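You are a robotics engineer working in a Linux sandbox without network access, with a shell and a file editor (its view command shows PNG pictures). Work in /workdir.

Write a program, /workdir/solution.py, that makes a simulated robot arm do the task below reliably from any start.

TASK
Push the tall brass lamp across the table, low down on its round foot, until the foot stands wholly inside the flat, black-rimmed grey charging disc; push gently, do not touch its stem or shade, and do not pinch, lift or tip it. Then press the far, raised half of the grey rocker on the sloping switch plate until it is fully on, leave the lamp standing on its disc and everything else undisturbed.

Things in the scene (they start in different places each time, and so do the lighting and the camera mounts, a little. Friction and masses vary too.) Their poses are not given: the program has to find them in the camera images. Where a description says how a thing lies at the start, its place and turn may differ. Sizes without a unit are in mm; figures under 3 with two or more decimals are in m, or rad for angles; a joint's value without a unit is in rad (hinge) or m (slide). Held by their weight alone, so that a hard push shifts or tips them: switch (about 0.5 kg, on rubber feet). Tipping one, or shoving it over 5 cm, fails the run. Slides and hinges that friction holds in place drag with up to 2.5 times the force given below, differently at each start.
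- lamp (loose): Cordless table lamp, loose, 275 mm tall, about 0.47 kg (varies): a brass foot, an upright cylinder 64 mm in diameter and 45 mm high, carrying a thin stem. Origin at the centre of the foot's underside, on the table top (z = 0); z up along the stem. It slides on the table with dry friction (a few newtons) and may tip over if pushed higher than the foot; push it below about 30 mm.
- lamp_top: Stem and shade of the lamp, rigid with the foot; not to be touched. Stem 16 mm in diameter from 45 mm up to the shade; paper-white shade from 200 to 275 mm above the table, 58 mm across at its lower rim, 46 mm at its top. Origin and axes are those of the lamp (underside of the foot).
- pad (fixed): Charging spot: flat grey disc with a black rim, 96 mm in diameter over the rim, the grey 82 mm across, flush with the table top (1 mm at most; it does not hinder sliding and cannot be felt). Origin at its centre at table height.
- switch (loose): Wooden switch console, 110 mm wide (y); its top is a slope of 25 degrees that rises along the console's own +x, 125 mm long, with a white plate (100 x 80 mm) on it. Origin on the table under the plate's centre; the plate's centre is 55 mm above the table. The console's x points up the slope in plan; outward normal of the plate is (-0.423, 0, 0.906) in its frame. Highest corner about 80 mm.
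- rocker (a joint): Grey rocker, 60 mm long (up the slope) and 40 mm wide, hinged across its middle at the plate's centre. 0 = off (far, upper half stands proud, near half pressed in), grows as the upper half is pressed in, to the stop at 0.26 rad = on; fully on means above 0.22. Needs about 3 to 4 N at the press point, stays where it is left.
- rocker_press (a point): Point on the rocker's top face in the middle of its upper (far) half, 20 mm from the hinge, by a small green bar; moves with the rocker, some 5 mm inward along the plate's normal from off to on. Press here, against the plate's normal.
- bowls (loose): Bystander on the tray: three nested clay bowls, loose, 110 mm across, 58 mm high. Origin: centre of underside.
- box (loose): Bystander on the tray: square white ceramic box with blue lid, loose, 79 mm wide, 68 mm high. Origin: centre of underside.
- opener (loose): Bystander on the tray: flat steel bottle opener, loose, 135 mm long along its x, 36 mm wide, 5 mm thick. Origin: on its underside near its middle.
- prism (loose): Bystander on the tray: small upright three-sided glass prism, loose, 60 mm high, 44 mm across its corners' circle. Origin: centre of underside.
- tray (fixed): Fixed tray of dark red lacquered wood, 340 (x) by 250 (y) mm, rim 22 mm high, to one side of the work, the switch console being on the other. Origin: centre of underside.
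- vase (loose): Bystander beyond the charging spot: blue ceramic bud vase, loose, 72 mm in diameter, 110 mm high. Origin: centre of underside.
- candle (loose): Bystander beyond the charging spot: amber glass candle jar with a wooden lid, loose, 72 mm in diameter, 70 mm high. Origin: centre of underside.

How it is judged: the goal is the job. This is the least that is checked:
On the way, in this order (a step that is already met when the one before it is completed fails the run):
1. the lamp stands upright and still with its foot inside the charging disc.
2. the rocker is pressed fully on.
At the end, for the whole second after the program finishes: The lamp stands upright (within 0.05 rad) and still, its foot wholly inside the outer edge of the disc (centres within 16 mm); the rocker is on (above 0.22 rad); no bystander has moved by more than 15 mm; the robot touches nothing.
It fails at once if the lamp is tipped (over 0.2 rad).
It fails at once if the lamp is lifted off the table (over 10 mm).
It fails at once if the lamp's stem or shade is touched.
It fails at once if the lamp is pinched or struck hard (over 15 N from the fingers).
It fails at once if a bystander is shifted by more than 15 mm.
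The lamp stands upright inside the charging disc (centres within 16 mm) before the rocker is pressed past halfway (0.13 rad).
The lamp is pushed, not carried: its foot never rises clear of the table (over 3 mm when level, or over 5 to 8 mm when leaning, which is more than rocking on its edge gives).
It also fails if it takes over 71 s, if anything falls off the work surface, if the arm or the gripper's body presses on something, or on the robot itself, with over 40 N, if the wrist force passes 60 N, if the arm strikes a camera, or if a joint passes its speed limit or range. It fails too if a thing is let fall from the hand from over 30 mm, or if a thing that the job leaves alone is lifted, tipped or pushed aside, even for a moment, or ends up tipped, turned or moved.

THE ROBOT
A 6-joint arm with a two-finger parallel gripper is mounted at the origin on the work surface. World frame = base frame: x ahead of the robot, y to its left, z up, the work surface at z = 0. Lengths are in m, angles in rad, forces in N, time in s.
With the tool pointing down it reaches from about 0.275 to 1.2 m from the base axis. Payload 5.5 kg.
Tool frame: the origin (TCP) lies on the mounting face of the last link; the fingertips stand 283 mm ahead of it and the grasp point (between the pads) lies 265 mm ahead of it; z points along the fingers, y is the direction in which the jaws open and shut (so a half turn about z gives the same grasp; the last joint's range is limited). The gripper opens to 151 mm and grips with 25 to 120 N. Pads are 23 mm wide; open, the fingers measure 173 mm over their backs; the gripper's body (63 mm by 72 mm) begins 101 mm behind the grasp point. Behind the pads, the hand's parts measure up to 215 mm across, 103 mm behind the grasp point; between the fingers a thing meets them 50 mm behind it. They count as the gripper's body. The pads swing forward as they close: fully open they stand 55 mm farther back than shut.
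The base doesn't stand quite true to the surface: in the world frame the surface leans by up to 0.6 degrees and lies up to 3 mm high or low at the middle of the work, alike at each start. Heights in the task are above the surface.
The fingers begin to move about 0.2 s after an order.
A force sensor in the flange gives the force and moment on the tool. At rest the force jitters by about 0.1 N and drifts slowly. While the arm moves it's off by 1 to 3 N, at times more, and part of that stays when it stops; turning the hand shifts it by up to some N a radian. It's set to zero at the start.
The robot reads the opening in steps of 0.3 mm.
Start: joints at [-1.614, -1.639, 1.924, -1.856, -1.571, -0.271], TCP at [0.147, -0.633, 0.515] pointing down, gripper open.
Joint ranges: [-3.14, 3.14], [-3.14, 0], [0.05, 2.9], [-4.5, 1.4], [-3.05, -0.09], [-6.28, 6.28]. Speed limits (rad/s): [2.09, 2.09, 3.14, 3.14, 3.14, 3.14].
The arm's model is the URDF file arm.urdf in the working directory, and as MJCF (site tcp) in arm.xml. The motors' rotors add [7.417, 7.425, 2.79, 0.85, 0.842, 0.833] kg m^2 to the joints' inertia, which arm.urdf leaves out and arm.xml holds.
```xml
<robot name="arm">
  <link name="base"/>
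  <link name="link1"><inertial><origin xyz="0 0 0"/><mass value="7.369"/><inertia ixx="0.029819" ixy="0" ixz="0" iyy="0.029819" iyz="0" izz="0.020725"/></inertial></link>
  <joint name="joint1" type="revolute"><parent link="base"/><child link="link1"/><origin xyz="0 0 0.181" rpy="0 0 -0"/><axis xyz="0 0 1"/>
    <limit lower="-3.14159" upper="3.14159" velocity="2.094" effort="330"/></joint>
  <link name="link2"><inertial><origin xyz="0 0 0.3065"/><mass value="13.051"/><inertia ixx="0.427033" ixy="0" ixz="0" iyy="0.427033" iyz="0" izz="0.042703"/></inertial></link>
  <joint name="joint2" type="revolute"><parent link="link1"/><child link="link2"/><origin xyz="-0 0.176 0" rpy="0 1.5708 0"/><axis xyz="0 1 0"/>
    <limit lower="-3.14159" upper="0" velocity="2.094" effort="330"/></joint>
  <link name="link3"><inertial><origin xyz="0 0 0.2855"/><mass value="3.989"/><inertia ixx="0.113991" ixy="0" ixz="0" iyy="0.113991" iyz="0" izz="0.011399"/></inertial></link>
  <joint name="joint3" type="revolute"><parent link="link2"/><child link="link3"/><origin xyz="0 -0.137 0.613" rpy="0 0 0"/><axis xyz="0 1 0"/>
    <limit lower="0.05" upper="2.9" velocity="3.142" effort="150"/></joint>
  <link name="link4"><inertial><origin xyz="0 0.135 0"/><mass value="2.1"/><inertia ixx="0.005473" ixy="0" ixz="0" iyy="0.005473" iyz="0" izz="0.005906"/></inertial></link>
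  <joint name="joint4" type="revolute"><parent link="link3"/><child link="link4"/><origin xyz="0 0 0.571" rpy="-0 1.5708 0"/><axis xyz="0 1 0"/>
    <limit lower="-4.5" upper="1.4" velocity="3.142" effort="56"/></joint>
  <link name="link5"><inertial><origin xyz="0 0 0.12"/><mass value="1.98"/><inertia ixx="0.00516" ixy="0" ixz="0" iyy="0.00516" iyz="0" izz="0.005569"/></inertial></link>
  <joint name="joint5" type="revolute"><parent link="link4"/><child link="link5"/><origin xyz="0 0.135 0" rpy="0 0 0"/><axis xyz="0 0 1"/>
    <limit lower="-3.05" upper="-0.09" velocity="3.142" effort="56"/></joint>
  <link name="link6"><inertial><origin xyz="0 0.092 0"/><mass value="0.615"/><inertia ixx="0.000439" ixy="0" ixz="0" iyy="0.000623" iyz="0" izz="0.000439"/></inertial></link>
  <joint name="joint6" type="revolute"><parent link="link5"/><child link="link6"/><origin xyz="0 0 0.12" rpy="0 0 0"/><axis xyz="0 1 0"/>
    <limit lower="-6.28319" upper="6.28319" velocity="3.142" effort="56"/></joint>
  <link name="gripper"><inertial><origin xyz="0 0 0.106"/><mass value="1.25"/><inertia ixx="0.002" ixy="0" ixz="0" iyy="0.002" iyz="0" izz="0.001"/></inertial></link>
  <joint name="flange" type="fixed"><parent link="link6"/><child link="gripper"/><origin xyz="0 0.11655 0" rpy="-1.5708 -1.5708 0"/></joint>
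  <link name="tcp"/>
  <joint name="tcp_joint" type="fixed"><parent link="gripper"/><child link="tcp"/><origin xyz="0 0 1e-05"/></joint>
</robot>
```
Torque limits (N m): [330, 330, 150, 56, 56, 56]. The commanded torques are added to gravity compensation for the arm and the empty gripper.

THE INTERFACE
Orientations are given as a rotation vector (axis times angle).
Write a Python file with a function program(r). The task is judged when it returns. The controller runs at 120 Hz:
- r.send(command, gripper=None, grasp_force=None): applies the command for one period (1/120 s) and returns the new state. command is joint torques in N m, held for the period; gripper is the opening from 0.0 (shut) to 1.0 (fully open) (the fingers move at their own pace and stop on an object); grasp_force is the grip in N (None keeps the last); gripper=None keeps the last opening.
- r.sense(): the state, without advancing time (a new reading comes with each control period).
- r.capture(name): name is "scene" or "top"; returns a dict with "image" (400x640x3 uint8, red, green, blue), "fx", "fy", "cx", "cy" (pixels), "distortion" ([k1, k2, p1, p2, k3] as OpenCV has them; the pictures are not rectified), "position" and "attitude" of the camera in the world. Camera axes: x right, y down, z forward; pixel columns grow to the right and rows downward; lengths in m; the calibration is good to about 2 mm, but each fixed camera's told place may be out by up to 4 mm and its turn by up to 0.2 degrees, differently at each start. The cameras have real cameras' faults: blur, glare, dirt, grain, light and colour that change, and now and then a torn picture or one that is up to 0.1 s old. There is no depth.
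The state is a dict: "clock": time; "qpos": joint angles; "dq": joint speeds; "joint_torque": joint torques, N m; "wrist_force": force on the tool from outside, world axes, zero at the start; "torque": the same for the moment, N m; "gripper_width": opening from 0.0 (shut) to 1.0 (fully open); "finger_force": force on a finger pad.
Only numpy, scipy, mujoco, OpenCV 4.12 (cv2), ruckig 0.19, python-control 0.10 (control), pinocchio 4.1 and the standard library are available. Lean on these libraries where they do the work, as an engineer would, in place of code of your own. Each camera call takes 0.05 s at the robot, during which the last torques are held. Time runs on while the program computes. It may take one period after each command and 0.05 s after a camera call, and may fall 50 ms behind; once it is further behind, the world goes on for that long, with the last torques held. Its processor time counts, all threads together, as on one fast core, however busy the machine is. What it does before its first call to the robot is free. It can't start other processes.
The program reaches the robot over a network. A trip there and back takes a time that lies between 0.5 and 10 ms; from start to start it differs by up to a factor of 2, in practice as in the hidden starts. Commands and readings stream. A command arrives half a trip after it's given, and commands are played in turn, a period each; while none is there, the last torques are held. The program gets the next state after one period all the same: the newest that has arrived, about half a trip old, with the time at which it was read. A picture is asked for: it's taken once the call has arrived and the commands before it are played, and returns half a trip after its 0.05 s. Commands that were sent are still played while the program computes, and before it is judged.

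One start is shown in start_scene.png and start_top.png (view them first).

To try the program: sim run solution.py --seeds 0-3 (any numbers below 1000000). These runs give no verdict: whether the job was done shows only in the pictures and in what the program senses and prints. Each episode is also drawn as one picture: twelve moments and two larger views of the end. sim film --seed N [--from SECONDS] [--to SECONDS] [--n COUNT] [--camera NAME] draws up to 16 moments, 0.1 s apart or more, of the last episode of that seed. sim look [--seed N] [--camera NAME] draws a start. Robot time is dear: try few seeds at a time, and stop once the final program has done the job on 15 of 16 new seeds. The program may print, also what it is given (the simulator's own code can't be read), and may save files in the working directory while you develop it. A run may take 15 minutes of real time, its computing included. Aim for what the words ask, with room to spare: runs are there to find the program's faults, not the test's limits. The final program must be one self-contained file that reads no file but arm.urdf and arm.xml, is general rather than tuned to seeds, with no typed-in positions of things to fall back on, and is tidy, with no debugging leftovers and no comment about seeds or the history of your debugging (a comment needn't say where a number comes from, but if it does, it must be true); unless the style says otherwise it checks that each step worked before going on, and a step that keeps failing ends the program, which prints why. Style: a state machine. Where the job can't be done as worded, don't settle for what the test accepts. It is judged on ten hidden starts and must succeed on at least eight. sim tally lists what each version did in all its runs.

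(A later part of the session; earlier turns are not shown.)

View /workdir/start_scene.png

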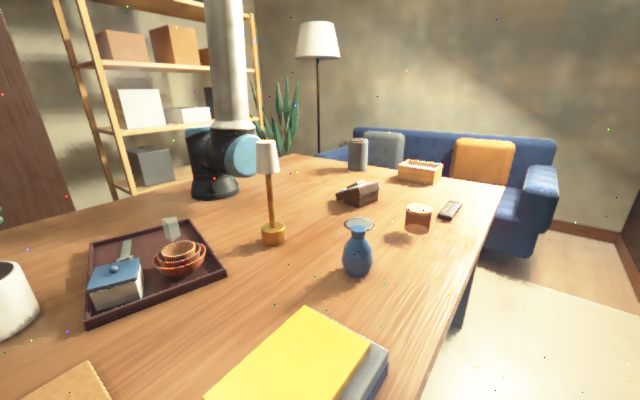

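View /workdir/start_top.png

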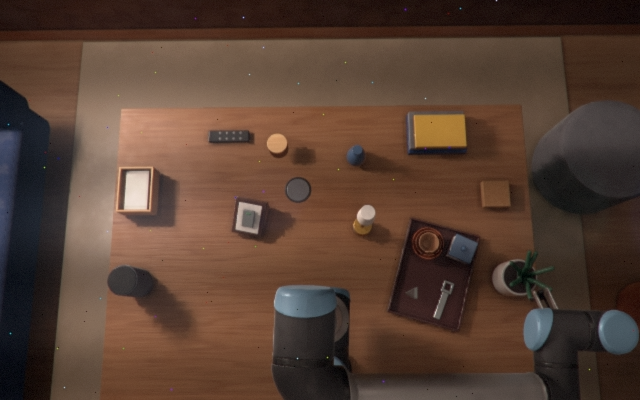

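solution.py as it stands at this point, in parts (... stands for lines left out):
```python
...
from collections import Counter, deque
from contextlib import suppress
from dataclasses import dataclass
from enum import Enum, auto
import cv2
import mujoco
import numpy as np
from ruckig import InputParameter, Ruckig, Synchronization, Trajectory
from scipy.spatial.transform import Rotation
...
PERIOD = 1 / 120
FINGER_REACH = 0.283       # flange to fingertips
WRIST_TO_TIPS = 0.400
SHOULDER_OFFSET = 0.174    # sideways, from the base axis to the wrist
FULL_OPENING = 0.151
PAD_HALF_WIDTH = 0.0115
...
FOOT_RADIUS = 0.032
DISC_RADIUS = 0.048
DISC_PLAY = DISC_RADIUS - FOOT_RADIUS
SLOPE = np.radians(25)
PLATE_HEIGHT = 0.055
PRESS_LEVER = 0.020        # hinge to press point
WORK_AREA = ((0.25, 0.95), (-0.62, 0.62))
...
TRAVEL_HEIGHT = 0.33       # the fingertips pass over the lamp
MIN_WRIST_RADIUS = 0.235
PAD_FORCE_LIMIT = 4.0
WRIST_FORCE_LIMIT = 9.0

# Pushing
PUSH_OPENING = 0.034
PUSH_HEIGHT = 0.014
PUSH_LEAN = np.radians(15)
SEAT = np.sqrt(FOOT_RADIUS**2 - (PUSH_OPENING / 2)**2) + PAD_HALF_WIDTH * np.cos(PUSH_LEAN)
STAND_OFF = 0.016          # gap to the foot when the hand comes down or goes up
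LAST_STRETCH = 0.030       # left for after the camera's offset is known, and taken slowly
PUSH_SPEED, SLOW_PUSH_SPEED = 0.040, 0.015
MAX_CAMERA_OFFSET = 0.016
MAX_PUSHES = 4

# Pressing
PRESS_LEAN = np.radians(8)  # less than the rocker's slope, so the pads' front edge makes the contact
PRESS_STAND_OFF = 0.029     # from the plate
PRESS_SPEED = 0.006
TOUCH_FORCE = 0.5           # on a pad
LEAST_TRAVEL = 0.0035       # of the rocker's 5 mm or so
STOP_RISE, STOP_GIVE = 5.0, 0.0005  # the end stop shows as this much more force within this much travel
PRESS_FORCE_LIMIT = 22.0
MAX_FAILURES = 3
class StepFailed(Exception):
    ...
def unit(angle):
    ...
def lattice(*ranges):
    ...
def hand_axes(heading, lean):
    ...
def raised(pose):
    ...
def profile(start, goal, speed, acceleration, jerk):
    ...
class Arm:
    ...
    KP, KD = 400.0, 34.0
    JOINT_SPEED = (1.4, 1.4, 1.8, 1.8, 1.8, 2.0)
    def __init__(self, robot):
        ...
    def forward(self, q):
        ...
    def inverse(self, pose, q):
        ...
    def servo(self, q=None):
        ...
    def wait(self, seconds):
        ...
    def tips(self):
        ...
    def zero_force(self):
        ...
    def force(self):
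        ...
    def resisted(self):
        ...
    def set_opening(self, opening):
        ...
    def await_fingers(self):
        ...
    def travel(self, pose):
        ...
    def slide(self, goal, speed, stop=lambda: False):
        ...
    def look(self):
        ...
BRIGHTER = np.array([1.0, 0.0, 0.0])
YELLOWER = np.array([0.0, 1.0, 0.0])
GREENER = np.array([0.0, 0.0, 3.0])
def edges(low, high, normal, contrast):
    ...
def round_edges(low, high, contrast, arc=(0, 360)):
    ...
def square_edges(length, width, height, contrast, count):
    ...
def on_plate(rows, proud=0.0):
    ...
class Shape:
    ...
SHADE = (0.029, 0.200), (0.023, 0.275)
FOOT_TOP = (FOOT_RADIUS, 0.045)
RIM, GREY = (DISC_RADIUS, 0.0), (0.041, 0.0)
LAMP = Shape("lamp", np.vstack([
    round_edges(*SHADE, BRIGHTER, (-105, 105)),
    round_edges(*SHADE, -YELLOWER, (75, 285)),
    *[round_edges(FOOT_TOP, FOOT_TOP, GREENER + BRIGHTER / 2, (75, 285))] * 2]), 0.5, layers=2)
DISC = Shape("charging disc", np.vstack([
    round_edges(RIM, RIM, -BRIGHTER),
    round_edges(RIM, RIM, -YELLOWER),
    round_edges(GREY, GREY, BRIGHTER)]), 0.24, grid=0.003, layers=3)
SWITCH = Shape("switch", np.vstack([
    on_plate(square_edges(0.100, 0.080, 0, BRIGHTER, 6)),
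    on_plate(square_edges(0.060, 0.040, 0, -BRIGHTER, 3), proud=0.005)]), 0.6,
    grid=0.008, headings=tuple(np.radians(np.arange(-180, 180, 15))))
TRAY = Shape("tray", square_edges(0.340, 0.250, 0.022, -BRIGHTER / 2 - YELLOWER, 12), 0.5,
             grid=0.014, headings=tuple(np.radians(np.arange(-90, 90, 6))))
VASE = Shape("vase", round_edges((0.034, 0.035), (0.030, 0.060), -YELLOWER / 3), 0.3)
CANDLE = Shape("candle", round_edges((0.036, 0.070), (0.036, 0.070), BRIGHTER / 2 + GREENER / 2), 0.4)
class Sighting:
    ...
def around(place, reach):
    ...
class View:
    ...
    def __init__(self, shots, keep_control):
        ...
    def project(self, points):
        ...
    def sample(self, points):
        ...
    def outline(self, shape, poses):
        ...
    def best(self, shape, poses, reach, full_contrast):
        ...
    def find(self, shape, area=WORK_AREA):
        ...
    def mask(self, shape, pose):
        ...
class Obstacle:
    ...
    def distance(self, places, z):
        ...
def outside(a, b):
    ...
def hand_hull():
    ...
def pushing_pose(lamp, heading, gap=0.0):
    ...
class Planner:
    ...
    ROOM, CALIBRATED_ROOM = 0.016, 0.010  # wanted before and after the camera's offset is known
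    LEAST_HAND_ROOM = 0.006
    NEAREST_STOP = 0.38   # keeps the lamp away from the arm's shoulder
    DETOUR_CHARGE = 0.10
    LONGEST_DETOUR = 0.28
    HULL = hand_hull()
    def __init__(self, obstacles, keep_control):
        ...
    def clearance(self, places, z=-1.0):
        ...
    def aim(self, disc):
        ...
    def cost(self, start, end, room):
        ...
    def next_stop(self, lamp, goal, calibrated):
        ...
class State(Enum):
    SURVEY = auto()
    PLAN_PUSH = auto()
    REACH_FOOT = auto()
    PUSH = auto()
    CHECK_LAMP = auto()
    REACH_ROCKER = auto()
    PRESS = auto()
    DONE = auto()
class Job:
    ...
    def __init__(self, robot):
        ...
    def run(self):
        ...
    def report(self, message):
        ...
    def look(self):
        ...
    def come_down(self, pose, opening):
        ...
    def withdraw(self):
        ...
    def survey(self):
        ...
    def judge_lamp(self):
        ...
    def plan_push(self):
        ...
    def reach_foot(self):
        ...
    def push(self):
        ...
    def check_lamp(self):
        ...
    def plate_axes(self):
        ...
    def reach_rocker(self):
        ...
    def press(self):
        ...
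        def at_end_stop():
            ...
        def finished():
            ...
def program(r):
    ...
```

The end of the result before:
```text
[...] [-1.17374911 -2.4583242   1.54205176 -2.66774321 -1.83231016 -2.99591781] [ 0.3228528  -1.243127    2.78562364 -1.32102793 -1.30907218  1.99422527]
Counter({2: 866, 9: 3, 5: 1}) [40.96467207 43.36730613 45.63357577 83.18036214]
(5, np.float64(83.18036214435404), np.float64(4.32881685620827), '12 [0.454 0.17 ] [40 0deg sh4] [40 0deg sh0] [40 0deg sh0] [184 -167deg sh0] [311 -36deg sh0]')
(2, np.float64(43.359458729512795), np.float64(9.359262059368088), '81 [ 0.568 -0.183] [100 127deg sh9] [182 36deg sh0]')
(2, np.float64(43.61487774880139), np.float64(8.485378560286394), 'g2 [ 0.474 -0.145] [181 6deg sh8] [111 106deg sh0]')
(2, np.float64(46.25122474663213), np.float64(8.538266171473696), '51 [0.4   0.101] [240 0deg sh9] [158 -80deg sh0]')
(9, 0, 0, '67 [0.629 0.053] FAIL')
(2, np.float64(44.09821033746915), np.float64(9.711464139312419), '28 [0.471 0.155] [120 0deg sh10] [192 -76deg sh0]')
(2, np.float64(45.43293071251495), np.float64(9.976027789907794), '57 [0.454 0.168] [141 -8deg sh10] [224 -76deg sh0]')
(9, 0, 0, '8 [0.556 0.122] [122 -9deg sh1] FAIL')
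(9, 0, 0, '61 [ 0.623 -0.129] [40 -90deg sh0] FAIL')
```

```bash
cd /workdir; mv runs/* old/; cat solution.py dev/logger.py > dev/logged.py; sim run dev/logged.py --seeds 50,58,62,76; python dev/ana.py runs/*;  python - <<'E'
import cv2,numpy as np
b,c=[cv2.imread(f'/workdir/dev/{x}.png') for x in 'bc']
W=1920; cv2.imwrite('/workdir/dev/t.png',np.vstack([cv2.copyMakeBorder(i,0,0,0,W-i.shape[1],0) for i in (b,c)]))
E
```

View /workdir/dev/t.png

```text
seed 50: ran (37.89 s)
  peaks (forces smoothed over 0.04 s; joint_speed as a share of its limit): {'wrist_N': 14.02, 'joint_speed': 0.67}
  printed:
      3.7 s  lamp at [0.598 0.012], disc at [0.627 0.023], switch at [ 0.516 -0.28 ]
      3.7 s  lamp 31.3 mm from the disc's centre
     14.4 s  lamp 24.3 mm from the disc's centre
     26.5 s  lamp 2.5 mm from the disc's centre
     35.8 s  rocker on, at its end stop (6.5 mm of travel, 14 N)
    survey 3.7 plan_push 0.0 reach_foot 5.0 push 3.4 check_lamp 2.3 plan_push 0.0 reach_foot 4.4 push 5.1 check_lamp 2.3 reach_rocker 3.6 press 5.4
    offsets [[8.0, 5.2], [7.5, 5.6]] max pad in push [np.float64(0.0), np.float64(1.16), np.float64(0.0), np.float64(0.81)]
    /workdir/runs/r_220873582806183.pkl
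seed 58: ran (46.82 s)
  peaks (forces smoothed over 0.04 s; joint_speed as a share of its limit): {'wrist_N': 11.55, 'joint_speed': 0.67}
  printed:
      3.7 s  lamp at [0.467 0.137], disc at [ 0.665 -0.074], switch at [0.51  0.438]
      3.7 s  lamp 288.6 mm from the disc's centre
     21.1 s  lamp 32.3 mm from the disc's centre
     33.7 s  lamp 3.1 mm from the disc's centre
     44.7 s  rocker on, at its end stop (6.3 mm of travel, 12 N)
    survey 3.7 plan_push 0.0 reach_foot 5.5 push 9.5 check_lamp 2.4 plan_push 0.0 reach_foot 4.6 push 5.2 check_lamp 2.4 reach_rocker 4.6 press 6.1
    offsets [[0.4, -0.0], [-0.4, -0.3]] max pad in push [np.float64(0.0), np.float64(0.85), np.float64(0.0), np.float64(0.58)]
    /workdir/runs/r_220903270649494.pkl
seed 62: ran (47.43 s)
  peaks (forces smoothed over 0.04 s; joint_speed as a share of its limit): {'wrist_N': 12.29, 'joint_speed': 0.67}
  printed:
      3.7 s  lamp at [ 0.582 -0.061], disc at [0.645 0.086], switch at [0.415 0.441]
      3.7 s  lamp 160.2 mm from the disc's centre
     17.3 s  lamp 185.1 mm from the disc's centre
     34.2 s  lamp 2.8 mm from the disc's centre
     45.3 s  rocker on, at its end stop (7.0 mm of travel, 13 N)
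    survey 3.7 plan_push 0.2 reach_foot 5.8 push 5.3 check_lamp 2.3 plan_push 0.0 reach_foot 5.2 push 9.1 check_lamp 2.3 reach_rocker 4.6 press 6.2
    offsets [[7.6, 0.4], [10.2, -0.3]] max pad in push [np.float64(0.0), np.float64(1.06), np.float64(0.0), np.float64(0.99)]
    /workdir/runs/r_220909621319925.pkl
seed 76: ran (51.84 s)
  peaks (forces smoothed over 0.04 s; joint_speed as a share of its limit): {'wrist_N': 10.19, 'joint_speed': 0.67}
  printed:
      3.7 s  lamp at [0.472 0.195], disc at [ 0.625 -0.034], switch at [ 0.643 -0.263]
      3.7 s  lamp 274.6 mm from the disc's centre
     20.0 s  lamp 293.8 mm from the disc's centre
     40.4 s  lamp 4.1 mm from the disc's centre
     49.7 s  rocker on, at its end stop (5.5 mm of travel, 10 N)
    survey 3.7 plan_push 0.6 reach_foot 5.3 push 7.8 check_lamp 2.6 plan_push 0.0 reach_foot 5.7 push 11.8 check_lamp 2.5 reach_rocker 3.7 press 5.3
    offsets [[1.4, -4.4], [-1.7, -6.4]] max pad in push [np.float64(0.0), np.float64(1.0), np.float64(0.0), np.float64(0.9)]
    /workdir/runs/r_220922867009386.pkl
seed 50 drawn, picture: /workdir/pics/film_19_50.png
seed 58 drawn, picture: /workdir/pics/film_19_58.png
seed 62 drawn, picture: /workdir/pics/film_19_62.png
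seed 76 drawn, picture: /workdir/pics/film_19_76.png
4 run
```

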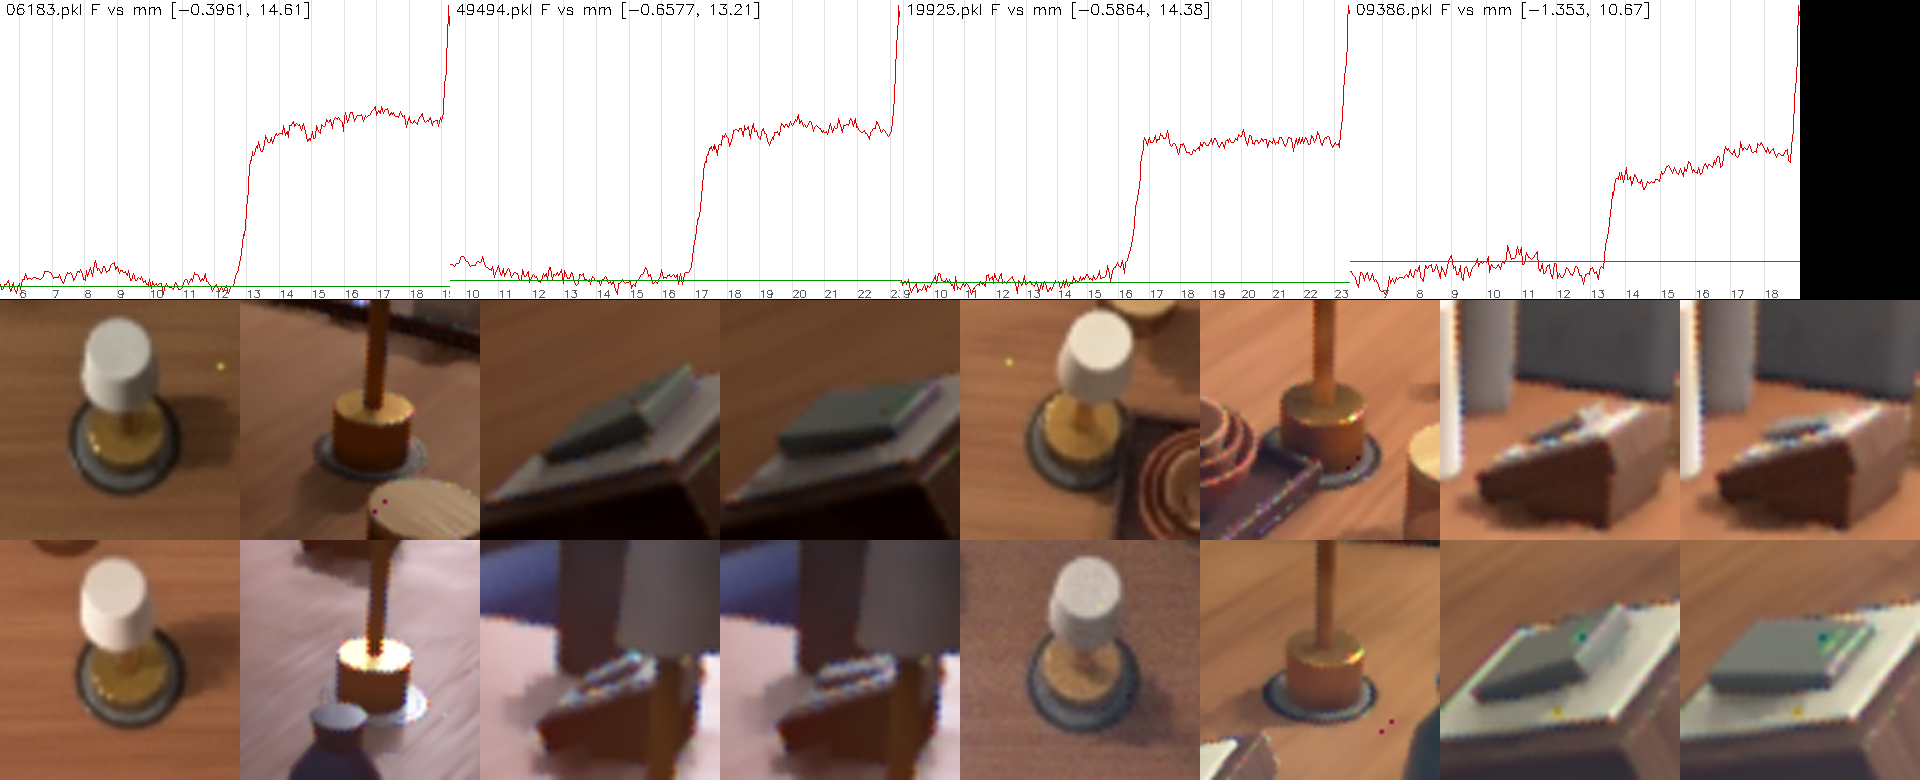

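```bash
cd /workdir; sim film --seed 62 --from 22 --to 31 --n 4 --camera scene; python - <<'E'
import cv2,numpy as np,pickle,glob
ims=[]
for f in sorted(glob.glob('/workdir/runs/*')):
    t=[c['image'] for c in pickle.load(open(f,'rb'))['caps'] if c['fx']>400]
    a,b=[np.log(np.median(x,0)[100:310,150:500].mean(2)+8) for x in (t[:5],t[-5:])]
    d=cv2.GaussianBlur(b-a,(0,0),.8); ims.append(cv2.resize(np.clip(128+250*(d-np.median(d)),0,255).astype(np.uint8),None,fx=2,fy=2))
cv2.imwrite('/workdir/dev/a.png',np.vstack([np.hstack(ims[:2]),np.hstack(ims[2:])]))
E
ls -t pics | head -2
```

View /workdir/dev/a.png

```text
picture: /workdir/pics/part_0_62.png
part_0_62.png
film_19_76.png
```

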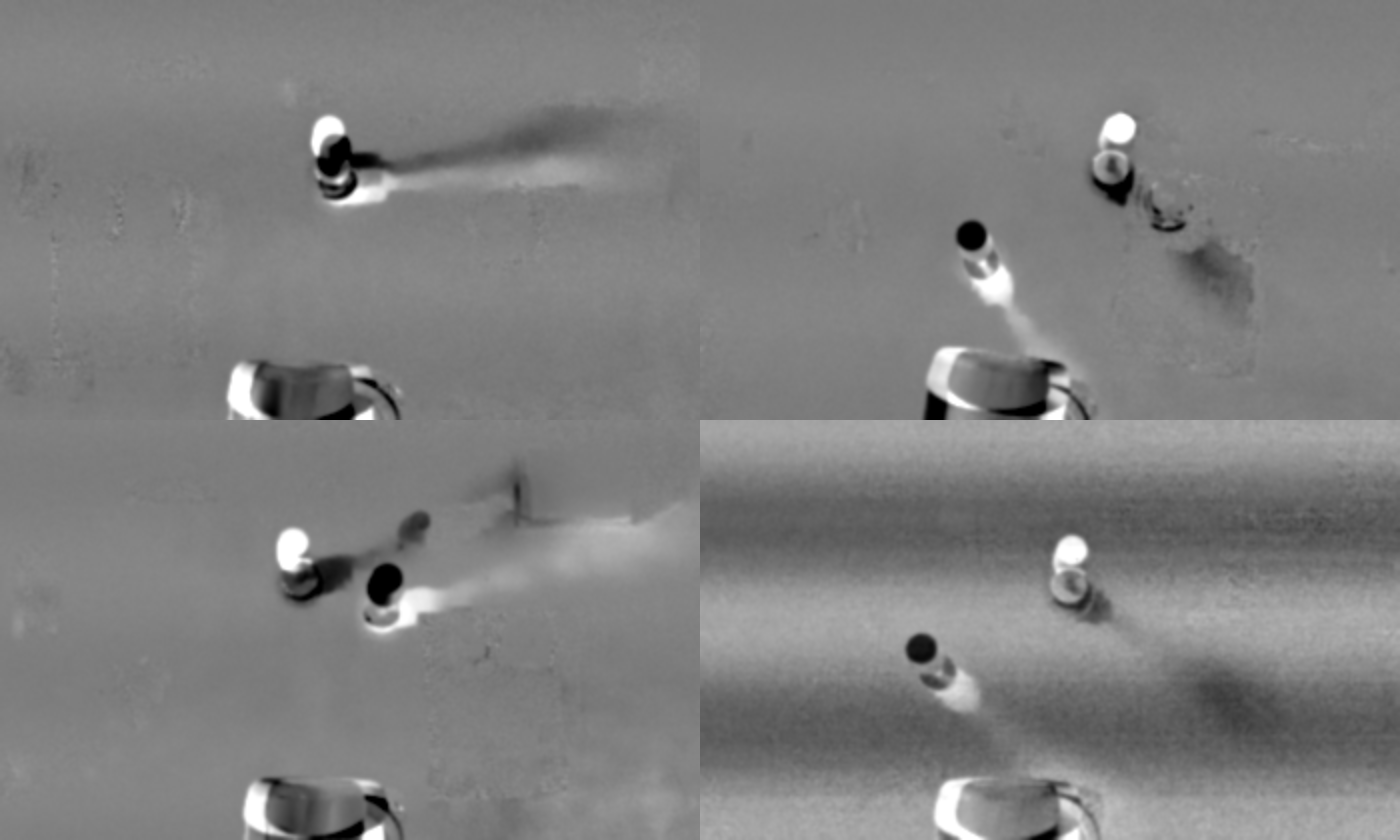

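View /workdir/pics/part_0_62.png

```bash
cd /workdir; python - <<'E'
s=open('solution.py').read()
def rep(a,b):
    global s
    assert s.count(a)==1,a
    s=s.replace(a,b)
rep('''SEAT = np.sqrt(FOOT_RADIUS**2 - (PUSH_OPENING / 2)**2) + PAD_HALF_WIDTH * np.cos(PUSH_LEAN)
''','''PAD_GIVE = 0.0015          # the foot sits this much deeper between the pads than their outline suggests
# From the fingertips to the lamp's axis, with the foot against both pads.
SEAT = np.sqrt(FOOT_RADIUS**2 - (PUSH_OPENING / 2)**2) + PAD_HALF_WIDTH * np.cos(PUSH_LEAN) - PAD_GIVE
''')
open('solution.py','w').write(s)
E
cat solution.py; awk 'length>120' solution.py
```

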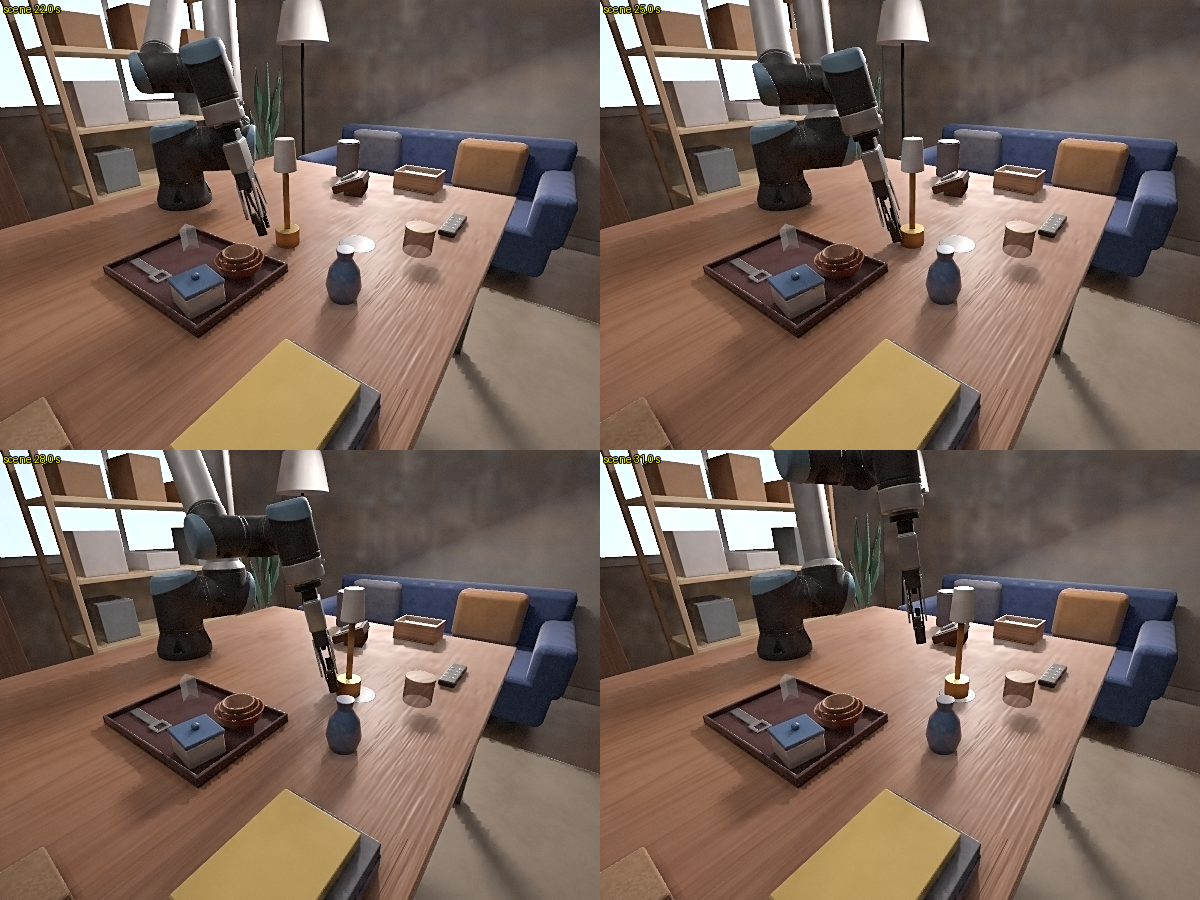

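```text
"""Push the lamp onto its charging disc, then switch the rocker on.

Things are found by matching their outlines in the top camera's picture. The lamp is pushed with
two fingertips, held a little apart, on the back of its foot, so that it centres itself between
them; the hand leans away from the stem and shade. The first push stops short of the disc. As the
hand then knows where it left the lamp, seeing the lamp there gives the camera's offset, which
corrects the last push and the aim at the rocker. The rocker is pressed by feel.

A hand pose is (x, y, z, heading, lean): the point between the fingertips, the direction in which
the hand faces, and how far the fingers point that way from straight down.
"""
from collections import Counter, deque
from contextlib import suppress
from dataclasses import dataclass
from enum import Enum, auto

import cv2
import mujoco
import numpy as np
from ruckig import InputParameter, Ruckig, Synchronization, Trajectory
from scipy.spatial.transform import Rotation

# Robot
PERIOD = 1 / 120
FINGER_REACH = 0.283       # flange to fingertips
WRIST_TO_TIPS = 0.400
SHOULDER_OFFSET = 0.174    # sideways, from the base axis to the wrist
FULL_OPENING = 0.151
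PAD_HALF_WIDTH = 0.0115

# Things
FOOT_RADIUS = 0.032
DISC_RADIUS = 0.048
DISC_PLAY = DISC_RADIUS - FOOT_RADIUS
SLOPE = np.radians(25)
PLATE_HEIGHT = 0.055
PRESS_LEVER = 0.020        # hinge to press point
WORK_AREA = ((0.25, 0.95), (-0.62, 0.62))

# Moving about
TRAVEL_HEIGHT = 0.33       # the fingertips pass over the lamp
MIN_WRIST_RADIUS = 0.235
PAD_FORCE_LIMIT = 4.0
WRIST_FORCE_LIMIT = 9.0

# Pushing
PUSH_OPENING = 0.034
PUSH_HEIGHT = 0.014
PUSH_LEAN = np.radians(15)
PAD_GIVE = 0.0015          # the foot sits this much deeper between the pads than their outline suggests
# From the fingertips to the lamp's axis, with the foot against both pads.
SEAT = np.sqrt(FOOT_RADIUS**2 - (PUSH_OPENING / 2)**2) + PAD_HALF_WIDTH * np.cos(PUSH_LEAN) - PAD_GIVE
STAND_OFF = 0.016          # gap to the foot when the hand comes down or goes up
LAST_STRETCH = 0.030       # left for after the camera's offset is known, and taken slowly
PUSH_SPEED, SLOW_PUSH_SPEED = 0.040, 0.015
MAX_CAMERA_OFFSET = 0.016
MAX_PUSHES = 4

# Pressing
PRESS_LEAN = np.radians(8)  # less than the rocker's slope, so the pads' front edge makes the contact
PRESS_STAND_OFF = 0.029     # from the plate
PRESS_SPEED = 0.006
TOUCH_FORCE = 0.5           # on a pad
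LEAST_TRAVEL = 0.0035       # of the rocker's 5 mm or so
STOP_RISE, STOP_GIVE = 5.0, 0.0005  # the end stop shows as this much more force within this much travel
PRESS_FORCE_LIMIT = 22.0

MAX_FAILURES = 3


class StepFailed(Exception):
    """A step did not work; the message says why."""


def unit(angle):
    return np.stack([np.cos(angle), np.sin(angle)], axis=-1)


def lattice(*ranges):
    """All combinations of the ranges' values, one per row."""
    return np.stack(np.meshgrid(*map(np.unique, ranges)), axis=-1).reshape(-1, len(ranges))


# ---------------------------------------------------------------- the arm

def hand_axes(heading, lean):
    return Rotation.from_euler("ZYX", [heading, -lean, np.pi]).as_matrix()


def raised(pose):
    """The upright pose at travel height that has the wrist straight above that of the given pose."""
    heading, lean = pose[3:]
    return np.r_[pose[:2] - WRIST_TO_TIPS * np.sin(lean) * unit(heading), TRAVEL_HEIGHT, heading, 0.0]


def profile(start, goal, speed, acceleration, jerk):
    """Positions, one per period, of a smooth straight move from rest to rest."""
    size = len(start)
    task, trajectory = InputParameter(size), Trajectory(size)
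    task.current_position, task.target_position = list(start), list(goal)
    task.max_velocity, task.max_acceleration, task.max_jerk = (
        list(np.broadcast_to(limit, size)) for limit in (speed, acceleration, jerk))
    task.synchronization = Synchronization.Phase
    Ruckig(size).calculate(task, trajectory)
    for time in np.arange(PERIOD, trajectory.duration + PERIOD, PERIOD):
        yield np.array(trajectory.at_time(min(time, trajectory.duration))[0])


class Arm:
    """Computed-torque control of the arm, with moves that can stop on force."""

    KP, KD = 400.0, 34.0
    JOINT_SPEED = (1.4, 1.4, 1.8, 1.8, 1.8, 2.0)

    def __init__(self, robot):
        self.model = mujoco.MjModel.from_xml_path("arm.xml")
        self.model.opt.gravity[:] = 0  # the robot compensates gravity itself
        self.data = mujoco.MjData(self.model)
        self.robot = robot
        self.state = robot.sense()
        self.q, self.dq = np.array(self.state["qpos"]), np.zeros(6)
        tips, axes = self.forward(self.q)
        self.pose = np.r_[tips, np.arctan2(axes[1, 0], axes[0, 0]), 0.0]
        self.gripper = None
        self.forces = deque(maxlen=12)
        self.force_zero = np.zeros(3)

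    def forward(self, q):
        self.data.qpos[:] = q
        mujoco.mj_kinematics(self.model, self.data)
        site = self.data.site("tcp")
        axes = site.xmat.reshape(3, 3).copy()
        return site.xpos + FINGER_REACH * axes[:, 2], axes

    def inverse(self, pose, q):
        """Joint angles for a hand pose, by Newton's method from q."""
        wanted, jacobian = hand_axes(*pose[3:]), np.zeros((6, 6))
        for _ in range(40):
            tips, axes = self.forward(q)
            error = np.r_[pose[:3] - tips, Rotation.from_matrix(wanted @ axes.T).as_rotvec()]
            if np.abs(error).max() < 1e-8 and np.all(q == np.clip(q, *self.model.jnt_range.T)):
                return q
            mujoco.mj_comPos(self.model, self.data)
            mujoco.mj_jac(self.model, self.data, jacobian[:3], jacobian[3:], tips, self.model.body("gripper").id)
            change = np.linalg.solve(jacobian, error)
            q = q + change / max(1.0, np.abs(change).max() / 0.3)
        raise StepFailed(f"the arm cannot reach {np.round(pose[:3], 3)}")

    def servo(self, q=None):
        """One control period towards the reference q; without one, the arm holds still."""
        q = self.q if q is None else q
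        dq = (q - self.q) / PERIOD
        self.data.qpos[:], self.data.qvel[:] = q, dq
        self.data.qacc[:] = (np.clip((dq - self.dq) / PERIOD, -10, 10)
                             + self.KP * (self.q - self.state["qpos"]) + self.KD * (self.dq - self.state["dq"]))
        mujoco.mj_inverse(self.model, self.data)
        self.q, self.dq = q, dq
        self.state = self.robot.send(self.data.qfrc_inverse.copy(), gripper=self.gripper)
        self.forces.append(np.array(self.state["wrist_force"]))

    def wait(self, seconds):
        for _ in range(round(seconds / PERIOD)):
            self.servo()

    def tips(self):
        return self.forward(self.state["qpos"])[0]

    def zero_force(self):
        self.wait(0.15)
        self.force_zero = np.mean(self.forces, axis=0)

    def force(self):
        return np.mean(list(self.forces)[-4:], axis=0) - self.force_zero

    def resisted(self):
        """Whether the hand meets more than a sliding lamp's resistance."""
        return self.state["finger_force"] > PAD_FORCE_LIMIT or np.linalg.norm(self.force()) > WRIST_FORCE_LIMIT

    def set_opening(self, opening):
        self.gripper = opening / FULL_OPENING

    def await_fingers(self):
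        for _ in range(round(2.0 / PERIOD)):
            if abs(self.state["gripper_width"] - self.gripper) * FULL_OPENING < 0.0015:
                return
            self.servo()
        raise StepFailed("the fingers did not reach their opening")

    def travel(self, pose):
        """Move in joint space to an upright pose."""
        guess = self.q.copy()
        guess[0] = np.arctan2(pose[1], pose[0]) - np.arcsin(SHOULDER_OFFSET / np.hypot(*pose[:2]))
        guess[5] = guess[0] - pose[3]
        for q in profile(self.q, self.inverse(pose, guess), self.JOINT_SPEED, 4.0, 20.0):
            self.servo(q)
        self.pose = pose

    def slide(self, goal, speed, stop=lambda: False):
        """Move in a straight line; returns whether the goal was reached before `stop` said to halt."""
        start = self.pose
        length = max(np.linalg.norm(goal[:3] - start[:3]), 1e-6)
        for (done,) in profile([0.0], [length], speed, 4 * speed + 0.05, 20 * speed + 1.0):
            if stop():
                return False
            pose = start + (goal - start) * done / length
            self.servo(self.inverse(pose, self.q))
            self.pose = pose
        return True

    def look(self):
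        """The top camera's view, from several pictures so that grain and torn ones drop out."""
        shots = []
        for _ in range(5):
            self.wait(0.06)
            shots.append(self.robot.capture("top"))
            self.state = self.robot.sense()
        return View(shots, self.servo)


# ---------------------------------------------------------------- finding things

# Colour contrasts, as weights on (brightness, yellowness, greenness).
BRIGHTER = np.array([1.0, 0.0, 0.0])
YELLOWER = np.array([0.0, 1.0, 0.0])
GREENER = np.array([0.0, 0.0, 3.0])


def edges(low, high, normal, contrast):
    """Rows of an outline model: a point at the bottom and at the top of a wall, the wall's
    outward normal, and how the colour inside the outline differs from that outside."""
    return np.stack(np.broadcast_arrays(low, high, normal, contrast), axis=1)


def round_edges(low, high, contrast, arc=(0, 360)):
    """Outline of an upright cone between two (radius, height); angle 0 faces away from the camera."""
    angle = np.radians(np.arange(arc[0] + 7.5, arc[1], 15))
    normal = np.c_[unit(angle), 0 * angle]
    return edges(*(radius * normal + [0, 0, z] for radius, z in (low, high)), normal, contrast)


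def square_edges(length, width, height, contrast, count):
    """Outline of an upright box."""
    along = (np.arange(count) + 0.5) / count * 1.9 - 0.95
    half = np.array([length, width, 0]) / 2
    sides = []
    for x, y in ((1, 0), (0, 1), (-1, 0), (0, -1)):
        low = ([x, y, 0] + np.outer(along, [-y, x, 0])) * half
        sides.append(edges(low, low + [0, 0, height], [x, y, 0], contrast))
    return np.vstack(sides)


def on_plate(rows, proud=0.0):
    """Outline rows moved from the switch plate's frame into the console's."""
    rows = rows.copy()
    rows[:, :2, 2] += proud
    rows[:, :3] = rows[:, :3] @ Rotation.from_euler("y", -SLOPE).as_matrix().T
    rows[:, :2, 2] += PLATE_HEIGHT
    return rows


@dataclass
class Shape:
    """How a thing looks from above."""
    name: str
    rows: np.ndarray
    min_score: float
    grid: float = 0.006    # spacing of the coarse search
    headings: tuple = ()   # headings to try; none for a round thing
    layers: int = 1        # the rows form this many equal runs; a row counts as the weakest of its fellows


SHADE = (0.029, 0.200), (0.023, 0.275)
FOOT_TOP = (FOOT_RADIUS, 0.045)
RIM, GREY = (DISC_RADIUS, 0.0), (0.041, 0.0)
LAMP = Shape("lamp", np.vstack([
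    round_edges(*SHADE, BRIGHTER, (-105, 105)),
    round_edges(*SHADE, -YELLOWER, (75, 285)),
    *[round_edges(FOOT_TOP, FOOT_TOP, GREENER + BRIGHTER / 2, (75, 285))] * 2]), 0.5, layers=2)
DISC = Shape("charging disc", np.vstack([
    round_edges(RIM, RIM, -BRIGHTER),
    round_edges(RIM, RIM, -YELLOWER),
    round_edges(GREY, GREY, BRIGHTER)]), 0.24, grid=0.003, layers=3)
SWITCH = Shape("switch", np.vstack([
    on_plate(square_edges(0.100, 0.080, 0, BRIGHTER, 6)),
    on_plate(square_edges(0.060, 0.040, 0, -BRIGHTER, 3), proud=0.005)]), 0.6,
    grid=0.008, headings=tuple(np.radians(np.arange(-180, 180, 15))))
TRAY = Shape("tray", square_edges(0.340, 0.250, 0.022, -BRIGHTER / 2 - YELLOWER, 12), 0.5,
             grid=0.014, headings=tuple(np.radians(np.arange(-90, 90, 6))))
VASE = Shape("vase", round_edges((0.034, 0.035), (0.030, 0.060), -YELLOWER / 3), 0.3)
CANDLE = Shape("candle", round_edges((0.036, 0.070), (0.036, 0.070), BRIGHTER / 2 + GREENER / 2), 0.4)


@dataclass
class Sighting:
    place: np.ndarray
    heading: float
    score: float


def around(place, reach):
    return [(value - reach, value + reach) for value in place]


class View:
    """A camera's view, in which shapes are searched for. What is found is masked out,
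    so that it is not mistaken for the edge of something that it hides."""

    def __init__(self, shots, keep_control):
        self.keep_control = keep_control  # called between pieces of work, lest the arm drift
        self.camera = shots[-1]
        self.position = np.asarray(self.camera["position"], np.float32)
        self.axes = Rotation.from_rotvec(self.camera["attitude"]).as_matrix().astype(np.float32)
        strips = []
        for strip in np.array_split(np.stack([shot["image"] for shot in shots]), 8, axis=1):
            keep_control()
            strips.append(np.median(strip, axis=0))
        image = cv2.GaussianBlur(np.vstack(strips).astype(np.float32), (0, 0), 0.6)
        mix = np.array([[1 / 3, 1 / 3, 1 / 3], [1, 0, -1], [-0.6, 1, -0.4]], np.float32)
        self.colour = cv2.transform(np.log(image + 8), mix)

    def project(self, points):
        """Pixel columns and rows of world points."""
        camera = self.camera
        local = (points - self.position) @ self.axes
        x, y = local[..., 0] / local[..., 2], local[..., 1] / local[..., 2]
        k1, k2, p1, p2, k3 = map(float, camera["distortion"])
        r2 = x * x + y * y
        radial = 1 + r2 * (k1 + r2 * (k2 + r2 * k3))
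        u = camera["fx"] * (x * radial + 2 * p1 * x * y + p2 * (r2 + 2 * x * x)) + camera["cx"]
        v = camera["fy"] * (y * radial + 2 * p2 * x * y + p1 * (r2 + 2 * y * y)) + camera["cy"]
        return u.astype(np.float32), v.astype(np.float32)

    def sample(self, points):
        return cv2.remap(self.colour, *self.project(points), cv2.INTER_LINEAR, borderMode=cv2.BORDER_REPLICATE)

    def outline(self, shape, poses):
        """For each pose (x, y, heading), the points and normals of the shape's outline as seen from here."""
        poses = poses.astype(np.float32)
        sight = poses[:, :2] - self.position[:2]
        cos, sin = unit(poses[:, 2] if shape.headings else np.arctan2(sight[:, 1], sight[:, 0])).T
        turn = np.zeros((len(poses), 3, 3), np.float32)
        turn[:, 0, 0], turn[:, 0, 1], turn[:, 1, 0], turn[:, 1, 1], turn[:, 2, 2] = cos, sin, -sin, cos, 1
        origin = (poses * np.float32([1, 1, 0]))[:, None]
        low, high, normal = (shape.rows[:, column].astype(np.float32) @ turn for column in range(3))
        facing = np.einsum("kni,kni->kn", normal, low + origin - self.position) < 0
        return np.where(facing[..., None], low, high) + origin, normal

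    def best(self, shape, poses, reach, full_contrast):
        """The best of the poses and its score, comparing colours `reach` to either side of the outline."""
        scores = []
        for piece in np.array_split(poses, 1 + len(poses) * len(shape.rows) // 80000):
            self.keep_control()
            edge, normal = self.outline(shape, piece)
< truncated lines 354-364 >
...its, shape.grid) for limits in area)
        pose, _ = self.best(shape, lattice(xs, ys, shape.headings or 0.0), max(0.004, shape.grid), 0.12)
        turn = shape.headings[1] - shape.headings[0] if shape.headings else 0.0
        steps = lattice(*np.outer([shape.grid, shape.grid, turn], np.linspace(-1, 1, 7)))
        for scale in (1.0, 0.4, 0.15):
            pose, _ = self.best(shape, pose + scale * steps, max(0.003, scale * shape.grid / 2), 0.5)
        _, score = self.best(shape, pose[None], 0.004, 0.12)
        if score < shape.min_score:
            raise StepFailed(f"cannot find the {shape.name} (best match {score:.2f})")
        self.mask(shape, pose)
        return Sighting(pose[:2], pose[2], score)

    def mask(self, shape, pose):
        edge, normal = self.outline(shape, pose[None])
        pixels = np.stack(self.project(edge[0] + 0.002 * normal[0]), axis=-1)
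        hidden = np.zeros(self.colour.shape[:2], np.uint8)
        cv2.fillConvexPoly(hidden, cv2.convexHull(np.round(pixels).astype(np.int32)), 1)
        self.colour[hidden > 0] = np.nan


# ---------------------------------------------------------------- planning the pushes

@dataclass
class Obstacle:
    """An upright block with rounded corners, standing on the table."""
    seen: Sighting
    height: float
    half_size: tuple = (0.0, 0.0)
    radius: float = 0.0

    def distance(self, places, z):
        """Signed distance from points given by their places in plan and their heights."""
        cos, sin = unit(self.seen.heading)
        beyond = np.abs((places - self.seen.place) @ [[cos, -sin], [sin, cos]]) - self.half_size
        beside = outside(beyond[..., 0], beyond[..., 1]) - self.radius
        return outside(beside, z - self.height)


def outside(a, b):
    """Signed distance from the corner a <= 0, b <= 0."""
    return np.hypot(np.maximum(a, 0), np.maximum(b, 0)) + np.minimum(np.maximum(a, b), 0)


def hand_hull():
    """Points on the lower part of the pushing hand: (ahead, to the left, up) from the fingertips."""
    sections = ((0.0, 0.012, 0.027), (0.025, 0.012, 0.029), (0.042, 0.024, 0.049),
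                (0.080, 0.024, 0.048), (0.120, 0.032, 0.044))  # distance back, half depth, half width
    points = [(x, y, -back) for back, depth, width in sections
              for x in (-depth, depth) for y in np.linspace(-width, width, 5)]
    return points @ hand_axes(0.0, PUSH_LEAN).T


def pushing_pose(lamp, heading, gap=0.0):
    """The hand pose behind a lamp that stands at the given place."""
    return np.r_[lamp - (SEAT + gap) * unit(heading), PUSH_HEIGHT, heading, PUSH_LEAN]


class Planner:
    """Chooses straight pushes that keep the lamp's foot and the hand clear of the obstacles."""

    ROOM, CALIBRATED_ROOM = 0.016, 0.010  # wanted before and after the camera's offset is known
    LEAST_HAND_ROOM = 0.006
    NEAREST_STOP = 0.38   # keeps the lamp away from the arm's shoulder
    DETOUR_CHARGE = 0.10
    LONGEST_DETOUR = 0.28
    HULL = hand_hull()

    def __init__(self, obstacles, keep_control):
        self.obstacles = obstacles
        self.keep_control = keep_control

    def clearance(self, places, z=-1.0):
        return np.min([obstacle.distance(places, z) for obstacle in self.obstacles], axis=0)

    def aim(self, disc):
        """Where to leave the lamp: the disc's centre, or as near to it as an obstacle allows."""
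        shifts = lattice(*[np.linspace(-DISC_PLAY, DISC_PLAY, 65)] * 2)
        inside = DISC_PLAY - np.linalg.norm(shifts, axis=1)
        merit = np.minimum(inside, 2 * (self.clearance(disc + shifts) - FOOT_RADIUS) + 0.004)
        return disc + shifts[np.where(inside >= 0.003, merit, -np.inf).argmax()]

    def cost(self, start, end, room):
        """Length of a push plus a charge for having less than the wanted room; infinite if it does not fit."""
        length = np.linalg.norm(end - start)
        ahead = (end - start) / length
        along = np.linspace(0, length, 2 + int(length / 0.008))
        foot = self.clearance(start + np.outer(along, ahead)) - FOOT_RADIUS
        tips = start + np.outer(np.r_[-STAND_OFF, along] - SEAT, ahead)
        hull = tips[:, None] + self.HULL[:, :2] @ [ahead, [-ahead[1], ahead[0]]]
        hand = self.clearance(hull, PUSH_HEIGHT + self.HULL[:, 2]).min()
        wrist = np.linalg.norm(tips - WRIST_TO_TIPS * np.sin(PUSH_LEAN) * ahead, axis=1).min()
        scrapes = foot.min() < min(0.002, foot[0], foot[-1]) - 0.001
        if scrapes or hand < self.LEAST_HAND_ROOM or wrist < MIN_WRIST_RADIUS:
            return np.inf
        wanted = np.minimum(foot[0] + 0.3 * along, foot[-1] + 0.3 * (length - along)).clip(max=room)
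        return length + 30 * (max(0, (wanted - foot).max()) + max(0, room - hand))

    def next_stop(self, lamp, goal, calibrated):
        """Where to push the lamp next: to the goal, or to a point from which the goal is easier to reach."""
        room = self.CALIBRATED_ROOM if calibrated else self.ROOM
        stop, least = goal, self.cost(lamp, goal, room)
        vias = lamp + lattice(*[np.linspace(-0.36, 0.36, 37)] * 2)
        legs = np.linalg.norm(vias[:, None] - [lamp, goal], axis=2)
        lengths, free = legs.sum(axis=1), self.clearance(vias) - FOOT_RADIUS
        usable = ((legs.min(axis=1) > LAST_STRETCH) & (lengths < np.linalg.norm(goal - lamp) + self.LONGEST_DETOUR)
                  & (free > self.ROOM) & (vias[:, 0] > self.NEAREST_STOP))
        for count, index in enumerate(sorted(np.flatnonzero(usable), key=lengths.__getitem__)):
            if self.DETOUR_CHARGE + lengths[index] >= least:
                break
            if count % 4 == 0:
                self.keep_control()
            via = vias[index]
            # With no good second push, the lamp is at least brought into the open for a new plan.
            replan = legs[index, 1] + 1.2 - 5 * min(free[index], 0.10)
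            onward = min(self.cost(via, goal, self.CALIBRATED_ROOM + 0.002), replan)
            cost = self.DETOUR_CHARGE + self.cost(lamp, via, room) + onward
            if cost < least:
                stop, least = via, cost
        if least == np.inf:
            raise StepFailed("there is no room to push the lamp to the disc")
        return stop


# ---------------------------------------------------------------- the job

class State(Enum):
    SURVEY = auto()
    PLAN_PUSH = auto()
    REACH_FOOT = auto()
    PUSH = auto()
    CHECK_LAMP = auto()
    REACH_ROCKER = auto()
    PRESS = auto()
    DONE = auto()


class Job:
    """The state machine. Each step returns the next state, or raises StepFailed.
    Places are kept as the camera sees them; adding `offset` gives them as the arm finds them."""

    def __init__(self, robot):
        self.arm = Arm(robot)
        self.home = self.arm.pose[:2]
        self.offset = np.zeros(2)
        self.offset_known = False
        self.pushes = 0
        self.lamp = self.disc = self.switch = self.planner = None
        self.goal = self.stop = self.heading = None
        self.last_push = False
        self.left_at = None   # where the hand left the lamp, until that has been checked
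        self.way_back = None  # pose to back off to before rising, while the hand is down

    def run(self):
        steps = {  # state: (step, state to go on from if it fails)
            State.SURVEY: (self.survey, State.SURVEY),
            State.PLAN_PUSH: (self.plan_push, State.SURVEY),
            State.REACH_FOOT: (self.reach_foot, State.SURVEY),
            State.PUSH: (self.push, State.CHECK_LAMP),
            State.CHECK_LAMP: (self.check_lamp, State.CHECK_LAMP),
            State.REACH_ROCKER: (self.reach_rocker, State.CHECK_LAMP),
            State.PRESS: (self.press, State.CHECK_LAMP),
        }
        state, failures = State.SURVEY, Counter()
        while state is not State.DONE:
            step, fallback = steps[state]
            try:
                state = step()
            except StepFailed as reason:
                self.report(f"{state.name} failed: {reason}")
                self.withdraw()
                failures[state] += 1
                if failures[state] == MAX_FAILURES:
                    self.report(f"giving up, as {state.name} keeps failing: {reason}")
                    break
                state = fallback
        self.arm.wait(0.3)

    def report(self, message):
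        print(f"{self.arm.state['clock']:5.1f} s  {message}")

    def look(self):
        """A view of the table, with the hand back over its starting place, where it hides nothing."""
        if not np.allclose(self.arm.pose[:2], self.home):
            self.arm.travel(np.r_[self.home, TRAVEL_HEIGHT, self.arm.pose[3], 0.0])
        return self.arm.look()

    def come_down(self, pose, opening):
        """Bring the hand over a pose and lower it there, the last part slowly and by feel."""
        arm, above = self.arm, raised(pose)
        arm.set_opening(opening)
        if arm.pose[2] < TRAVEL_HEIGHT - 0.001:
            arm.travel(raised(arm.pose))
        arm.travel(above)
        arm.await_fingers()
        self.way_back = pose + 0.12 * (above - pose)
        arm.slide(self.way_back, 0.30)
        arm.zero_force()
        if not arm.slide(pose, 0.04, arm.resisted):
            raise StepFailed("the hand met something on its way down")
        self.way_back = pose
        arm.zero_force()

    def withdraw(self):
        if self.way_back is not None:
            self.arm.slide(self.way_back, 0.05)
            self.arm.slide(raised(self.arm.pose), 0.30)
            self.way_back = None

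    def survey(self):
        view = self.look()
        self.lamp, self.switch, tray, self.disc, vase, candle = (
            view.find(shape) for shape in (LAMP, SWITCH, TRAY, DISC, VASE, CANDLE))
        self.planner = Planner([
            Obstacle(tray, 0.022, half_size=(0.170, 0.125)),
            Obstacle(tray, 0.080, half_size=(0.155, 0.110)),  # the things on it
            Obstacle(self.switch, 0.080, half_size=(0.060, 0.055)),
            Obstacle(vase, 0.110, radius=0.036),
            Obstacle(candle, 0.070, radius=0.036)], self.arm.servo)
        self.report(f"lamp at {self.lamp.place.round(3)}, disc at {self.disc.place.round(3)}, "
                    f"switch at {self.switch.place.round(3)}")
        return self.judge_lamp()

    def judge_lamp(self):
        """Go on to the rocker only if the foot is as well inside the disc as the room there allows."""
        self.goal = self.planner.aim(self.disc.place)
        miss, least_miss = np.linalg.norm(np.array([self.lamp.place, self.goal]) - self.disc.place, axis=1)
        self.report(f"lamp {miss * 1000:.1f} mm from the disc's centre")
        return State.REACH_ROCKER if miss <= min(least_miss + 0.007, DISC_PLAY - 0.001) else State.PLAN_PUSH

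    def plan_push(self):
        if self.pushes == MAX_PUSHES:
            raise StepFailed(f"the lamp is not on the disc after {MAX_PUSHES} pushes")
        self.stop = self.planner.next_stop(self.lamp.place, self.goal, self.offset_known)
        way = self.stop - self.lamp.place
        self.heading = np.arctan2(way[1], way[0])
        direct = np.array_equal(self.stop, self.goal)
        self.last_push = direct and self.offset_known
        if direct and not self.offset_known:
            self.stop = self.goal - min(LAST_STRETCH, np.linalg.norm(way) / 2) * unit(self.heading)
        return State.REACH_FOOT

    def reach_foot(self):
        self.come_down(pushing_pose(self.lamp.place + self.offset, self.heading, STAND_OFF), PUSH_OPENING)
        return State.PUSH

    def push(self):
        arm, ahead = self.arm, np.r_[unit(self.heading), 0, 0, 0]
        self.pushes += 1
        end = pushing_pose(self.stop + self.offset, self.heading)
        start, slow_from = arm.pose, end - LAST_STRETCH * ahead if self.last_push else end
        free = (slow_from - start) @ ahead <= 0 or arm.slide(slow_from, PUSH_SPEED, arm.resisted)
        free = free and arm.slide(end, SLOW_PUSH_SPEED, arm.resisted)
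        self.way_back = arm.pose - min(STAND_OFF, (arm.pose - start) @ ahead) * ahead
        if not free:
            raise StepFailed("the lamp is blocked")
        arm.wait(0.1)
        self.left_at = arm.tips()[:2] + SEAT * unit(self.heading)
        self.withdraw()
        return State.CHECK_LAMP

    def check_lamp(self):
        view = self.look()
        left_at, self.left_at = self.left_at, None
        self.lamp = view.find(LAMP)
        self.switch = view.find(SWITCH, around(self.switch.place, 0.03))
        with suppress(StepFailed):  # the lamp may hide less of the disc than it did, or more
            disc = view.find(DISC, around(self.disc.place, 0.012))
            self.disc = max(self.disc, disc, key=lambda sighting: sighting.score)
        if left_at is not None:
            offset = left_at - self.lamp.place
            if np.linalg.norm(offset) > MAX_CAMERA_OFFSET:
                raise StepFailed("the lamp is not where the hand left it")
            self.offset, self.offset_known = offset, True
        return self.judge_lamp()

    def plate_axes(self):
        """Directions up the switch plate's slope and out of it."""
        axes = Rotation.from_euler("ZY", [self.switch.heading, -SLOPE]).as_matrix()
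        return axes[:, 0], axes[:, 2]

    def reach_rocker(self):
        up_slope, normal = self.plate_axes()
        centre = np.r_[self.switch.place + self.offset, PLATE_HEIGHT]
        edge = centre + PRESS_LEVER * up_slope + PRESS_STAND_OFF * normal
        tips = edge - PAD_HALF_WIDTH * hand_axes(self.switch.heading, PRESS_LEAN)[:, 0]
        self.come_down(np.r_[tips, self.switch.heading, PRESS_LEAN], 0.0)
        return State.PRESS

    def press(self):
        """Press against the plate's normal until the rocker has given way and then met its end stop."""
        arm, normal = self.arm, self.plate_axes()[1]
        felt = []  # (depth, force) while in contact

        def at_end_stop():
            depth, force = np.array(felt).T
            rise = force[-1] - force[depth >= depth[-1] - STOP_GIVE].min()
            return depth[-1] - depth[0] > LEAST_TRAVEL and rise > STOP_RISE

        def finished():
            if arm.state["finger_force"] > TOUCH_FORCE:
                felt.append((-arm.tips() @ normal, arm.force() @ normal))
            else:
                felt.clear()
            return bool(felt) and at_end_stop() or np.linalg.norm(arm.force()) > PRESS_FORCE_LIMIT

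        arm.slide(arm.pose - (PRESS_STAND_OFF + 0.008) * np.r_[normal, 0, 0], PRESS_SPEED, finished)
        if not felt:
            raise StepFailed("the fingers did not meet the rocker")
        outcome = f"{(felt[-1][0] - felt[0][0]) * 1000:.1f} mm of travel, {felt[-1][1]:.0f} N"
        if not at_end_stop():
            raise StepFailed(f"the rocker did not go through to its end stop ({outcome})")
        self.withdraw()
        self.report(f"rocker on, at its end stop ({outcome})")
        return State.DONE


def program(r):
    Job(r).run()
```

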